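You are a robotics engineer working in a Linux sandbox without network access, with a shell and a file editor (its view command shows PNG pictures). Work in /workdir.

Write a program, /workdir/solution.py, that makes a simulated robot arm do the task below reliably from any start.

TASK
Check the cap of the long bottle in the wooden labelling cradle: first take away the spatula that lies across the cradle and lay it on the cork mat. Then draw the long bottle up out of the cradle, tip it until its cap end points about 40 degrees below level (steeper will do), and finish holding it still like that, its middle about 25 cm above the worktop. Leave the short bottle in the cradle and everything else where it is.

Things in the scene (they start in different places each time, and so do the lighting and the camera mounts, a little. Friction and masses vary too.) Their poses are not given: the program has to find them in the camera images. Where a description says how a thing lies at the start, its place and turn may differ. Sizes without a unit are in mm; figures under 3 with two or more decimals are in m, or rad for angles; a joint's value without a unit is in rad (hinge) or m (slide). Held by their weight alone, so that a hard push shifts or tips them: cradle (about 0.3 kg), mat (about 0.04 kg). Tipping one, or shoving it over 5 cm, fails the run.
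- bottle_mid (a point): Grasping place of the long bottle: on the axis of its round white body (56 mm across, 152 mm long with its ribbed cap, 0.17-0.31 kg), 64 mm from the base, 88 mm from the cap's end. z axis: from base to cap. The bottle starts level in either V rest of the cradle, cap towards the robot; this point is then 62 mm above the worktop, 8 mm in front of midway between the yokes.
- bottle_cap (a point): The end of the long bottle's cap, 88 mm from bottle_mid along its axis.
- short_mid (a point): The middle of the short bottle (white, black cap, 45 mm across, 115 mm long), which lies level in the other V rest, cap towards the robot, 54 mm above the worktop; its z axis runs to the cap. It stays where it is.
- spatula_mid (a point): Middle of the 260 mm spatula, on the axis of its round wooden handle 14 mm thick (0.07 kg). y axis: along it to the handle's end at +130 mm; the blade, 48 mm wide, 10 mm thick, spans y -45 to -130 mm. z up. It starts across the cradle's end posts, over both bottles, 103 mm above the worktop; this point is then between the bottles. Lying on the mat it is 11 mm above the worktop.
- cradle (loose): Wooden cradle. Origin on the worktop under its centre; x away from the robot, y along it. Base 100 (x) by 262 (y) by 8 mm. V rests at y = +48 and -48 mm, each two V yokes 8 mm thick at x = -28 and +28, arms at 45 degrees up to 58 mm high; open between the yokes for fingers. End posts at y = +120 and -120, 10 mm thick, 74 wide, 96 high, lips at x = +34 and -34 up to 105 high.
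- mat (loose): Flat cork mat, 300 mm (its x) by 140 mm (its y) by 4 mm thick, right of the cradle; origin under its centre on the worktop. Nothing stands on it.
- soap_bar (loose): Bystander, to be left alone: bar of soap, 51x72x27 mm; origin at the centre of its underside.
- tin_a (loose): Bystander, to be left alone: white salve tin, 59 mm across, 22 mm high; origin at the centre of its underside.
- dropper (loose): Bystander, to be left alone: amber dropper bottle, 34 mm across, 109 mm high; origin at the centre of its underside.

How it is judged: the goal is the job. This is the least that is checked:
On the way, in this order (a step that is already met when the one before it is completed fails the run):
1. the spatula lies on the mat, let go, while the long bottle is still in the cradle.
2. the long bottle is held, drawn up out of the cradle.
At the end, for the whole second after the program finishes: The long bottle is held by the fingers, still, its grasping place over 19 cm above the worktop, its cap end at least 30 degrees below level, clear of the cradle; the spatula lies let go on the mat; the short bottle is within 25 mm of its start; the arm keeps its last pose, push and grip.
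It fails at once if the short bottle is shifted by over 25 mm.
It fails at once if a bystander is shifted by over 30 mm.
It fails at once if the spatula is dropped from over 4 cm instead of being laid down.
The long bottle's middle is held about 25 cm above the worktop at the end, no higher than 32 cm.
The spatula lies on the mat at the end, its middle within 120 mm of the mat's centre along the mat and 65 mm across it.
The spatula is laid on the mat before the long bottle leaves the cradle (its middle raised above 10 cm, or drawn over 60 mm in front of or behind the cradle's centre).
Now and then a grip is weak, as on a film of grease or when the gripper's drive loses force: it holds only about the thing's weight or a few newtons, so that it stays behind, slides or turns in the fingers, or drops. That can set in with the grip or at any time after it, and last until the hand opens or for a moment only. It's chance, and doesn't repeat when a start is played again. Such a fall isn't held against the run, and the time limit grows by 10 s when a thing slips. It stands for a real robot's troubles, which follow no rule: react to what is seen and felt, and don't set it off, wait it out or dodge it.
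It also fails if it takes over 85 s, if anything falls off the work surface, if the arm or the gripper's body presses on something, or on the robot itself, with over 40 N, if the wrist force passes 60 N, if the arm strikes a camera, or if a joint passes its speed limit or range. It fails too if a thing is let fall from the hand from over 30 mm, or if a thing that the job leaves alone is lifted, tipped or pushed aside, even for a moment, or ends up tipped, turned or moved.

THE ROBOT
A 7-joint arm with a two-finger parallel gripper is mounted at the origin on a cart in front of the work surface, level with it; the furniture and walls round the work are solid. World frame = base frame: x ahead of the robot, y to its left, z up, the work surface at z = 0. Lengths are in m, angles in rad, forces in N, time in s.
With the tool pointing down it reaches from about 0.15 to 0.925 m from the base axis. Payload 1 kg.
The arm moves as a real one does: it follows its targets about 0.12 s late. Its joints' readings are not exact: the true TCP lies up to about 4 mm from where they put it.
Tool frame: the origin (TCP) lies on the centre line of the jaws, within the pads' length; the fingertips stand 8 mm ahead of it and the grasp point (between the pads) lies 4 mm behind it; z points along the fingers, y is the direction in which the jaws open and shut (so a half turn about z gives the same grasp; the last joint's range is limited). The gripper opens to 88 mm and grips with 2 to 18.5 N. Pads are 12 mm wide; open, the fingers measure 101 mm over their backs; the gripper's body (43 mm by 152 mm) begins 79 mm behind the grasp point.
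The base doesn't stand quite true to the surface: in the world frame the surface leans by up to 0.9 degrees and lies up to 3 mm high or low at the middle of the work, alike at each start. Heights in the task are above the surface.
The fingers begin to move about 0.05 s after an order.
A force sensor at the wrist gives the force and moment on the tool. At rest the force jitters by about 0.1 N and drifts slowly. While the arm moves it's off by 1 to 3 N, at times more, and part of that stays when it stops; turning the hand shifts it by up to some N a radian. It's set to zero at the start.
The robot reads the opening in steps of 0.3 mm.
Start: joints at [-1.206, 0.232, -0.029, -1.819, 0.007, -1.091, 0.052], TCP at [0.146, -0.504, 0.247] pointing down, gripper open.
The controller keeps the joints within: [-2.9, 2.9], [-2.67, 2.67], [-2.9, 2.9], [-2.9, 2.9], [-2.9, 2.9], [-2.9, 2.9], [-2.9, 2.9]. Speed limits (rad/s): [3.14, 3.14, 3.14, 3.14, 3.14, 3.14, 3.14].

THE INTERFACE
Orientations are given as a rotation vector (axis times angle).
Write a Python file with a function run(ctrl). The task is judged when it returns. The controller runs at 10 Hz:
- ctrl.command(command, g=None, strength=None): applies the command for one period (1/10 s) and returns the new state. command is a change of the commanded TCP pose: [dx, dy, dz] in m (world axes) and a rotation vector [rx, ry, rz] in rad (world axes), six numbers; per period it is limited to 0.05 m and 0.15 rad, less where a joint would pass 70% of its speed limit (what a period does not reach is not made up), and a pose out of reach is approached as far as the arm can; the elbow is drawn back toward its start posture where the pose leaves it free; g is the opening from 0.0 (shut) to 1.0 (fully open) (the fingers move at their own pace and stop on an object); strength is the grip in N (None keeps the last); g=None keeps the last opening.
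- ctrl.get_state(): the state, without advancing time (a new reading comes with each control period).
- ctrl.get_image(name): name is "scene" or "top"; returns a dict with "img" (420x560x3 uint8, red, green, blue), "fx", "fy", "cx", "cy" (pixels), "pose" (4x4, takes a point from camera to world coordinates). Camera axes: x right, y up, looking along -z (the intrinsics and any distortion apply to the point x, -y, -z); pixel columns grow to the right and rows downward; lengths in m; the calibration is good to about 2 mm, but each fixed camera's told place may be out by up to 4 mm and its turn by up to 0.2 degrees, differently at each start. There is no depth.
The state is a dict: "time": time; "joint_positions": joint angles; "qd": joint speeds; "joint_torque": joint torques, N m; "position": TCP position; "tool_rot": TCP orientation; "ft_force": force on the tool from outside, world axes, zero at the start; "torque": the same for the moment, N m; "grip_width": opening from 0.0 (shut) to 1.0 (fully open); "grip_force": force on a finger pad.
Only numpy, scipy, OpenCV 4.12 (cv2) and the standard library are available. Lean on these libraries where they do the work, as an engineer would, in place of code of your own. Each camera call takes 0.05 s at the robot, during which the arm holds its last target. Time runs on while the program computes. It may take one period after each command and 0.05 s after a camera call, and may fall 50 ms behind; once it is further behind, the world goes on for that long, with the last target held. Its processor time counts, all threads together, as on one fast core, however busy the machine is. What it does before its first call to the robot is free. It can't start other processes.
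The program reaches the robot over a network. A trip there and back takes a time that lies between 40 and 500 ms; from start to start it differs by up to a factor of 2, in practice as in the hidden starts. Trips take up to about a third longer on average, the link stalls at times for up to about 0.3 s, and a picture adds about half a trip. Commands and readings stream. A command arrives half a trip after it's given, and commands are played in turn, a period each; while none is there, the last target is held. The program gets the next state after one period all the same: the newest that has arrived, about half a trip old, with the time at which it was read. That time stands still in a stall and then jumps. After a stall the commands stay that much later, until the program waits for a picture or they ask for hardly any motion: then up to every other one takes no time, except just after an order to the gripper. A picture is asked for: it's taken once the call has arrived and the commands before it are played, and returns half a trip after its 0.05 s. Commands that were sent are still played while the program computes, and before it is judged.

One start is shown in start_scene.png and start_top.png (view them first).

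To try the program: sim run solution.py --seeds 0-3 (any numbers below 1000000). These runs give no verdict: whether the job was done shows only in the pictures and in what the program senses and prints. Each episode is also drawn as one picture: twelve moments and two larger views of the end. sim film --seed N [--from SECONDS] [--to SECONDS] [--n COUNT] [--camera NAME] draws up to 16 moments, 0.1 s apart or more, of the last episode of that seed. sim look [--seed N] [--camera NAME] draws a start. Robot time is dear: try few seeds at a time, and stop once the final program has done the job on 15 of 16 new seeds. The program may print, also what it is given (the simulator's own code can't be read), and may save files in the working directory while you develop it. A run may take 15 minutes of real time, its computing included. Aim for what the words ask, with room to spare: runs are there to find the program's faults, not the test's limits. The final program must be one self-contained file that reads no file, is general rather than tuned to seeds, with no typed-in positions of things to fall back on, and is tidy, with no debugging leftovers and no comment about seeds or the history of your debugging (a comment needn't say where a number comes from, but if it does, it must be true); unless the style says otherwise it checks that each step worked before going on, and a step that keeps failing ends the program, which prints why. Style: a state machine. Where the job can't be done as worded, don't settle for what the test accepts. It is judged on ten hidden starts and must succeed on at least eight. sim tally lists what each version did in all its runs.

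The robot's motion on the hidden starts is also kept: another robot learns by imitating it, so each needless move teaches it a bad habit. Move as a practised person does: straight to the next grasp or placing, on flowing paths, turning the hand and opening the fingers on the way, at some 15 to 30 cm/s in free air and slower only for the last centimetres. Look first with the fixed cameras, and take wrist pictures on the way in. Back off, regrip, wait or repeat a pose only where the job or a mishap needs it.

View /workdir/start_scene.png

View /workdir/start_top.png

```bash
cd /workdir; ls -la; sim --help; sim run --help; sim look --help; sim film --help; nproc; python3 -V
```

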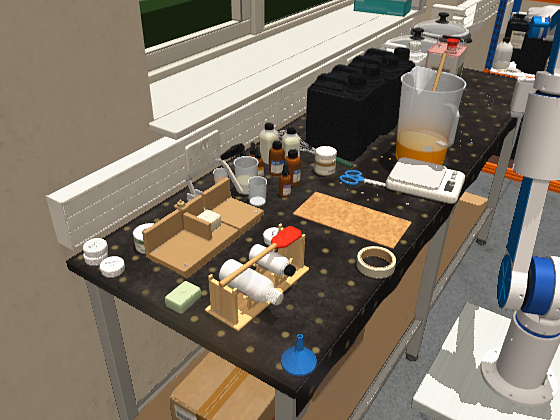

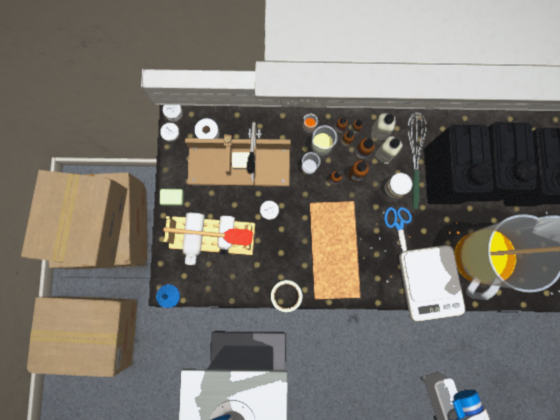

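```text
total 708
drwxr-xr-x  3 agent agent   4096 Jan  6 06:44 .
drwxr-xr-x 23 root  root    4096 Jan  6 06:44 ..
drwxr-xr-x  2 agent agent   4096 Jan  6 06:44 pics
-rw-r--r--  1 agent agent 406675 Jan  1  1970 start_scene.png
-rw-r--r--  1 agent agent 300945 Jan  1  1970 start_top.png
usage: sim [-h] {run,look,film,tally} ...

positional arguments:
  {run,look,film,tally}

options:
  -h, --help            show this help message and exit
usage: sim run [-h] [--seeds SEEDS] [--film] program

positional arguments:
  program

options:
  -h, --help     show this help message and exit
  --seeds SEEDS
  --film
usage: sim look [-h] [--seed SEED] [--camera CAMERA]

options:
  -h, --help       show this help message and exit
  --seed SEED
  --camera CAMERA
usage: sim film [-h] [--seed SEED] [--from START] [--to STOP] [--n N]
                [--camera CAMERA]

options:
  -h, --help       show this help message and exit
  --seed SEED
  --from START
  --to STOP
  --n N
  --camera CAMERA
4
Python 3.13.15
```

```bash
cd /workdir; ls pics; mkdir -p data; cat > probe.py <<'E'
import numpy as np, pickle, time, os
def run(ctrl):
    s=ctrl.get_state(); print(s)
    d={}
    for n in ("scene","top"):
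        im=ctrl.get_image(n); d[n]=im
        print(n,{k:v for k,v in im.items() if k!='img'})
        print(ctrl.get_state()['time'])
    d['top2']=ctrl.get_image('top');d['scene2']=ctrl.get_image('scene')
    d['state']=s
    k=len([f for f in os.listdir('data') if f.startswith('p')])
    pickle.dump(d,open(f'data/p{k}.pkl','wb'))
    print([a for a in dir(ctrl) if not a.startswith('_')])
E
time sim run probe.py --seeds 0; ls data pics; sim look --seed 1; ls pics
```

```text
seed 0: ran (2.38 s)
  peaks (forces smoothed over 0.04 s; joint_speed as a share of its limit): {'wrist_N': 0.01, 'joint_speed': 0.0}
  printed:
    {'time': 0.0, 'joint_positions': array([-1.20649452,  0.23215043, -0.02861215, -1.82031482,  0.00760289,
           -1.09105136,  0.05210952]), 'qd': array([-1.43040711e-03, -5.05855225e-04, -1.06469098e-03, -6.98785025e-05,
            7.98583132e-04,  1.60615137e-03, -1.29598575e-04]), 'joint_torque': array([ -0.15677182, -10.71743558,  -0.40662204,   5.85613545,
            -0.23489055,   0.03475789,   0.02766712]), 'position': array([ 0.14542581, -0.50393754,  0.24578626]), 'tool_rot': array([-2.50955669e+00,  1.88799332e+00,  2.23431385e-03]), 'ft_force': array([0., 0., 0.]), 'torque': array([-0.00330733, -0.0021393 , -0.00497474]), 'grip_force': 0.0, 'grip_width': 1.0014185201997277}
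    scene {'fx': 531.2099488254248, 'fy': 531.2099488254248, 'cx': 274.4471071932415, 'cy': 212.80170095711094, 'pose': array([[-0.85524964,  0.26709012, -0.44408437,  0.02348892],
           [-0.51715283, -0.49476412,  0.69839918,  0.82506229],
           [-0.03318149,  0.82696514,  0.56127324,  0.83523157],
           [ 0.        ,  0.        ,  0.        ,  1.        ]])}
    0.2
    top {'fx': 446.73852190199113, 'fy': 446.73852190199113, 'cx': 274.82100254692733, 'cy': 208.03891588918398, 'pose': array([[ 0.00405755,  0.98583283, -0.16768174,  0.43230479],
           [-0.99994238,  0.00233341, -0.01047795, -0.09749136],
           [-0.00993824,  0.1677146 ,  0.9857855 ,  1.38189421],
           [ 0.        ,  0.        ,  0.        ,  1.        ]])}
    0.475
    ['MotionError', 'command', 'get_image', 'get_state']
1 run
data:
p0.pkl

pics:
picture: /workdir/pics/look_1.png
look_1.png

real	0m15.505s
user	0m0.045s
sys	0m0.008s
```

View /workdir/pics/look_1.png

```bash
cd /workdir; time sim run probe.py --seeds 1-11 | grep -E "^seed|^    [0-9]|top|scene" ; ls data; python3 -c "import matplotlib; print('mpl')"; python3 -c "import mujoco"
```

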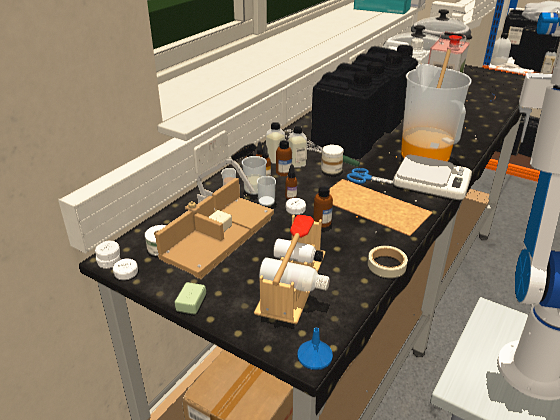

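```text
seed 1: ran (2.3 s)
    scene {'fx': 531.2099488254248, 'fy': 531.2099488254248, 'cx': 274.4471071932415, 'cy': 212.80170095711094, 'pose': array([[-0.83445791,  0.2997712 , -0.46240374,  0.03876605],
    0.1833
    top {'fx': 446.73852190199113, 'fy': 446.73852190199113, 'cx': 274.82100254692733, 'cy': 208.03891588918398, 'pose': array([[-0.0192104 ,  0.98950409, -0.14322226,  0.43457252],
    0.425
seed 2: ran (2.71 s)
    scene {'fx': 531.2099488254248, 'fy': 531.2099488254248, 'cx': 274.4471071932415, 'cy': 212.80170095711094, 'pose': array([[-0.83870388,  0.30159134, -0.45345173,  0.01940087],
    0.25
    top {'fx': 446.73852190199113, 'fy': 446.73852190199113, 'cx': 274.82100254692733, 'cy': 208.03891588918398, 'pose': array([[-0.02872596,  0.98629508, -0.16247105,  0.41893017],
    0.6083
seed 3: ran (2.23 s)
    scene {'fx': 531.2099488254248, 'fy': 531.2099488254248, 'cx': 274.4471071932415, 'cy': 212.80170095711094, 'pose': array([[-0.83117569,  0.3177988 , -0.45623557,  0.02827752],
    0.175
    top {'fx': 446.73852190199113, 'fy': 446.73852190199113, 'cx': 274.82100254692733, 'cy': 208.03891588918398, 'pose': array([[-0.01239208,  0.98853493, -0.15048297,  0.4344412 ],
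    0.4083
seed 4: ran (2.28 s)
    scene {'fx': 531.2099488254248, 'fy': 531.2099488254248, 'cx': 274.4471071932415, 'cy': 212.80170095711094, 'pose': array([[-0.83956659,  0.3054712 , -0.44923856,  0.03491968],
    0.1917
    top {'fx': 446.73852190199113, 'fy': 446.73852190199113, 'cx': 274.82100254692733, 'cy': 208.03891588918398, 'pose': array([[-0.03128865,  0.98504583, -0.16942767,  0.43636781],
    0.4333
seed 5: ran (2.44 s)
    scene {'fx': 531.2099488254248, 'fy': 531.2099488254248, 'cx': 274.4471071932415, 'cy': 212.80170095711094, 'pose': array([[-0.83548975,  0.28181898, -0.47173609,  0.02942346],
    0.2083
    top {'fx': 446.73852190199113, 'fy': 446.73852190199113, 'cx': 274.82100254692733, 'cy': 208.03891588918398, 'pose': array([[-0.01829922,  0.98448098, -0.17453464,  0.40998065],
    0.475
seed 6: ran (2.23 s)
    scene {'fx': 531.2099488254248, 'fy': 531.2099488254248, 'cx': 274.4471071932415, 'cy': 212.80170095711094, 'pose': array([[-0.84876563,  0.2744254 , -0.45198187,  0.04058771],
    0.175
    top {'fx': 446.73852190199113, 'fy': 446.73852190199113, 'cx': 274.82100254692733, 'cy': 208.03891588918398, 'pose': array([[ 0.02294045,  0.98699185, -0.15912516,  0.41864887],
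    0.4083
seed 7: ran (2.57 s)
    scene {'fx': 531.2099488254248, 'fy': 531.2099488254248, 'cx': 274.4471071932415, 'cy': 212.80170095711094, 'pose': array([[-0.83569688,  0.27979308, -0.47257439,  0.01010465],
    0.2167
    top {'fx': 446.73852190199113, 'fy': 446.73852190199113, 'cx': 274.82100254692733, 'cy': 208.03891588918398, 'pose': array([[-0.01662129,  0.98870322, -0.148962  ,  0.43641792],
    0.55
seed 8: ran (2.62 s)
    scene {'fx': 531.2099488254248, 'fy': 531.2099488254248, 'cx': 274.4471071932415, 'cy': 212.80170095711094, 'pose': array([[-8.21774329e-01,  3.12846090e-01, -4.76250223e-01,
    0.2583
    top {'fx': 446.73852190199113, 'fy': 446.73852190199113, 'cx': 274.82100254692733, 'cy': 208.03891588918398, 'pose': array([[-0.02800312,  0.98361434, -0.17809731,  0.40895754],
    0.575
seed 9: ran (2.67 s)
    scene {'fx': 531.2099488254248, 'fy': 531.2099488254248, 'cx': 274.4471071932415, 'cy': 212.80170095711094, 'pose': array([[-0.85551135,  0.26702067, -0.4436218 ,  0.02123963],
    0.2417
    top {'fx': 446.73852190199113, 'fy': 446.73852190199113, 'cx': 274.82100254692733, 'cy': 208.03891588918398, 'pose': array([[ 0.01101275,  0.98406984, -0.17744091,  0.40634054],
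    0.5917
seed 10: ran (2.5 s)
    scene {'fx': 531.2099488254248, 'fy': 531.2099488254248, 'cx': 274.4471071932415, 'cy': 212.80170095711094, 'pose': array([[-0.82276378,  0.32155648, -0.46868027,  0.01035429],
    0.2
    top {'fx': 446.73852190199113, 'fy': 446.73852190199113, 'cx': 274.82100254692733, 'cy': 208.03891588918398, 'pose': array([[-2.86945379e-02,  9.86604211e-01, -1.60588776e-01,
    0.45
seed 11: ran (2.52 s)
    scene {'fx': 531.2099488254248, 'fy': 531.2099488254248, 'cx': 274.4471071932415, 'cy': 212.80170095711094, 'pose': array([[-0.8275251 ,  0.32332992, -0.4589771 ,  0.01102009],
    0.2167
    top {'fx': 446.73852190199113, 'fy': 446.73852190199113, 'cx': 274.82100254692733, 'cy': 208.03891588918398, 'pose': array([[ 0.0095264 ,  0.98267483, -0.185093  ,  0.41216993],
    0.5333
p0.pkl
p1.pkl
p10.pkl
p11.pkl
p2.pkl
p3.pkl
p4.pkl
p5.pkl
p6.pkl
p7.pkl
p8.pkl
p9.pkl

real	0m44.161s
user	0m0.056s
sys	0m0.014s
Traceback (most recent call last):
  File "<string>", line 1, in <module>
    import matplotlib; print('mpl')
    ^^^^^^^^^^^^^^^^^
ModuleNotFoundError: No module named 'matplotlib'
```

```bash
cd /workdir; cat > viz.py <<'E'
import numpy as np, pickle, cv2
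def proj(c,P):
    T=c['pose'];q=(np.asarray(P,float)-T[:3,3])@T[:3,:3]
    return np.stack([c['cx']+c['fx']*q[...,0]/-q[...,2], c['cy']+c['fy']*-q[...,1]/-q[...,2]],-1)
def rect(c,z,x0,x1,y0,y1,res):
    xs=np.arange(x1,x0,-res);ys=np.arange(y1,y0,-res)
    X,Y=np.meshgrid(xs,ys,indexing='ij')
    uv=proj(c,np.stack([X,Y,np.full_like(X,z)],-1)).astype(np.float32)
    return cv2.remap(c['img'],uv[...,0],uv[...,1],cv2.INTER_CUBIC)
if __name__=='__main__':
    T=[];S=[]
    for k in range(12):
        d=pickle.load(open(f'data/p{k}.pkl','rb'))
        T.append(rect(d['top'],0.0,0.28,0.80,-0.45,0.35,0.00125))
        S.append(cv2.resize(d['scene']['img'][150:370,150:450],None,fx=2.1,fy=2.1,interpolation=cv2.INTER_CUBIC))
    for n,A in(('T',T),('S',S)):
        cv2.imwrite(f'pics/{n}.png',np.vstack([np.hstack(A[i:i+3]) for i in range(0,12,3)])[...,::-1])
E
python3 viz.py
```

View /workdir/pics/T.png

View /workdir/pics/S.png

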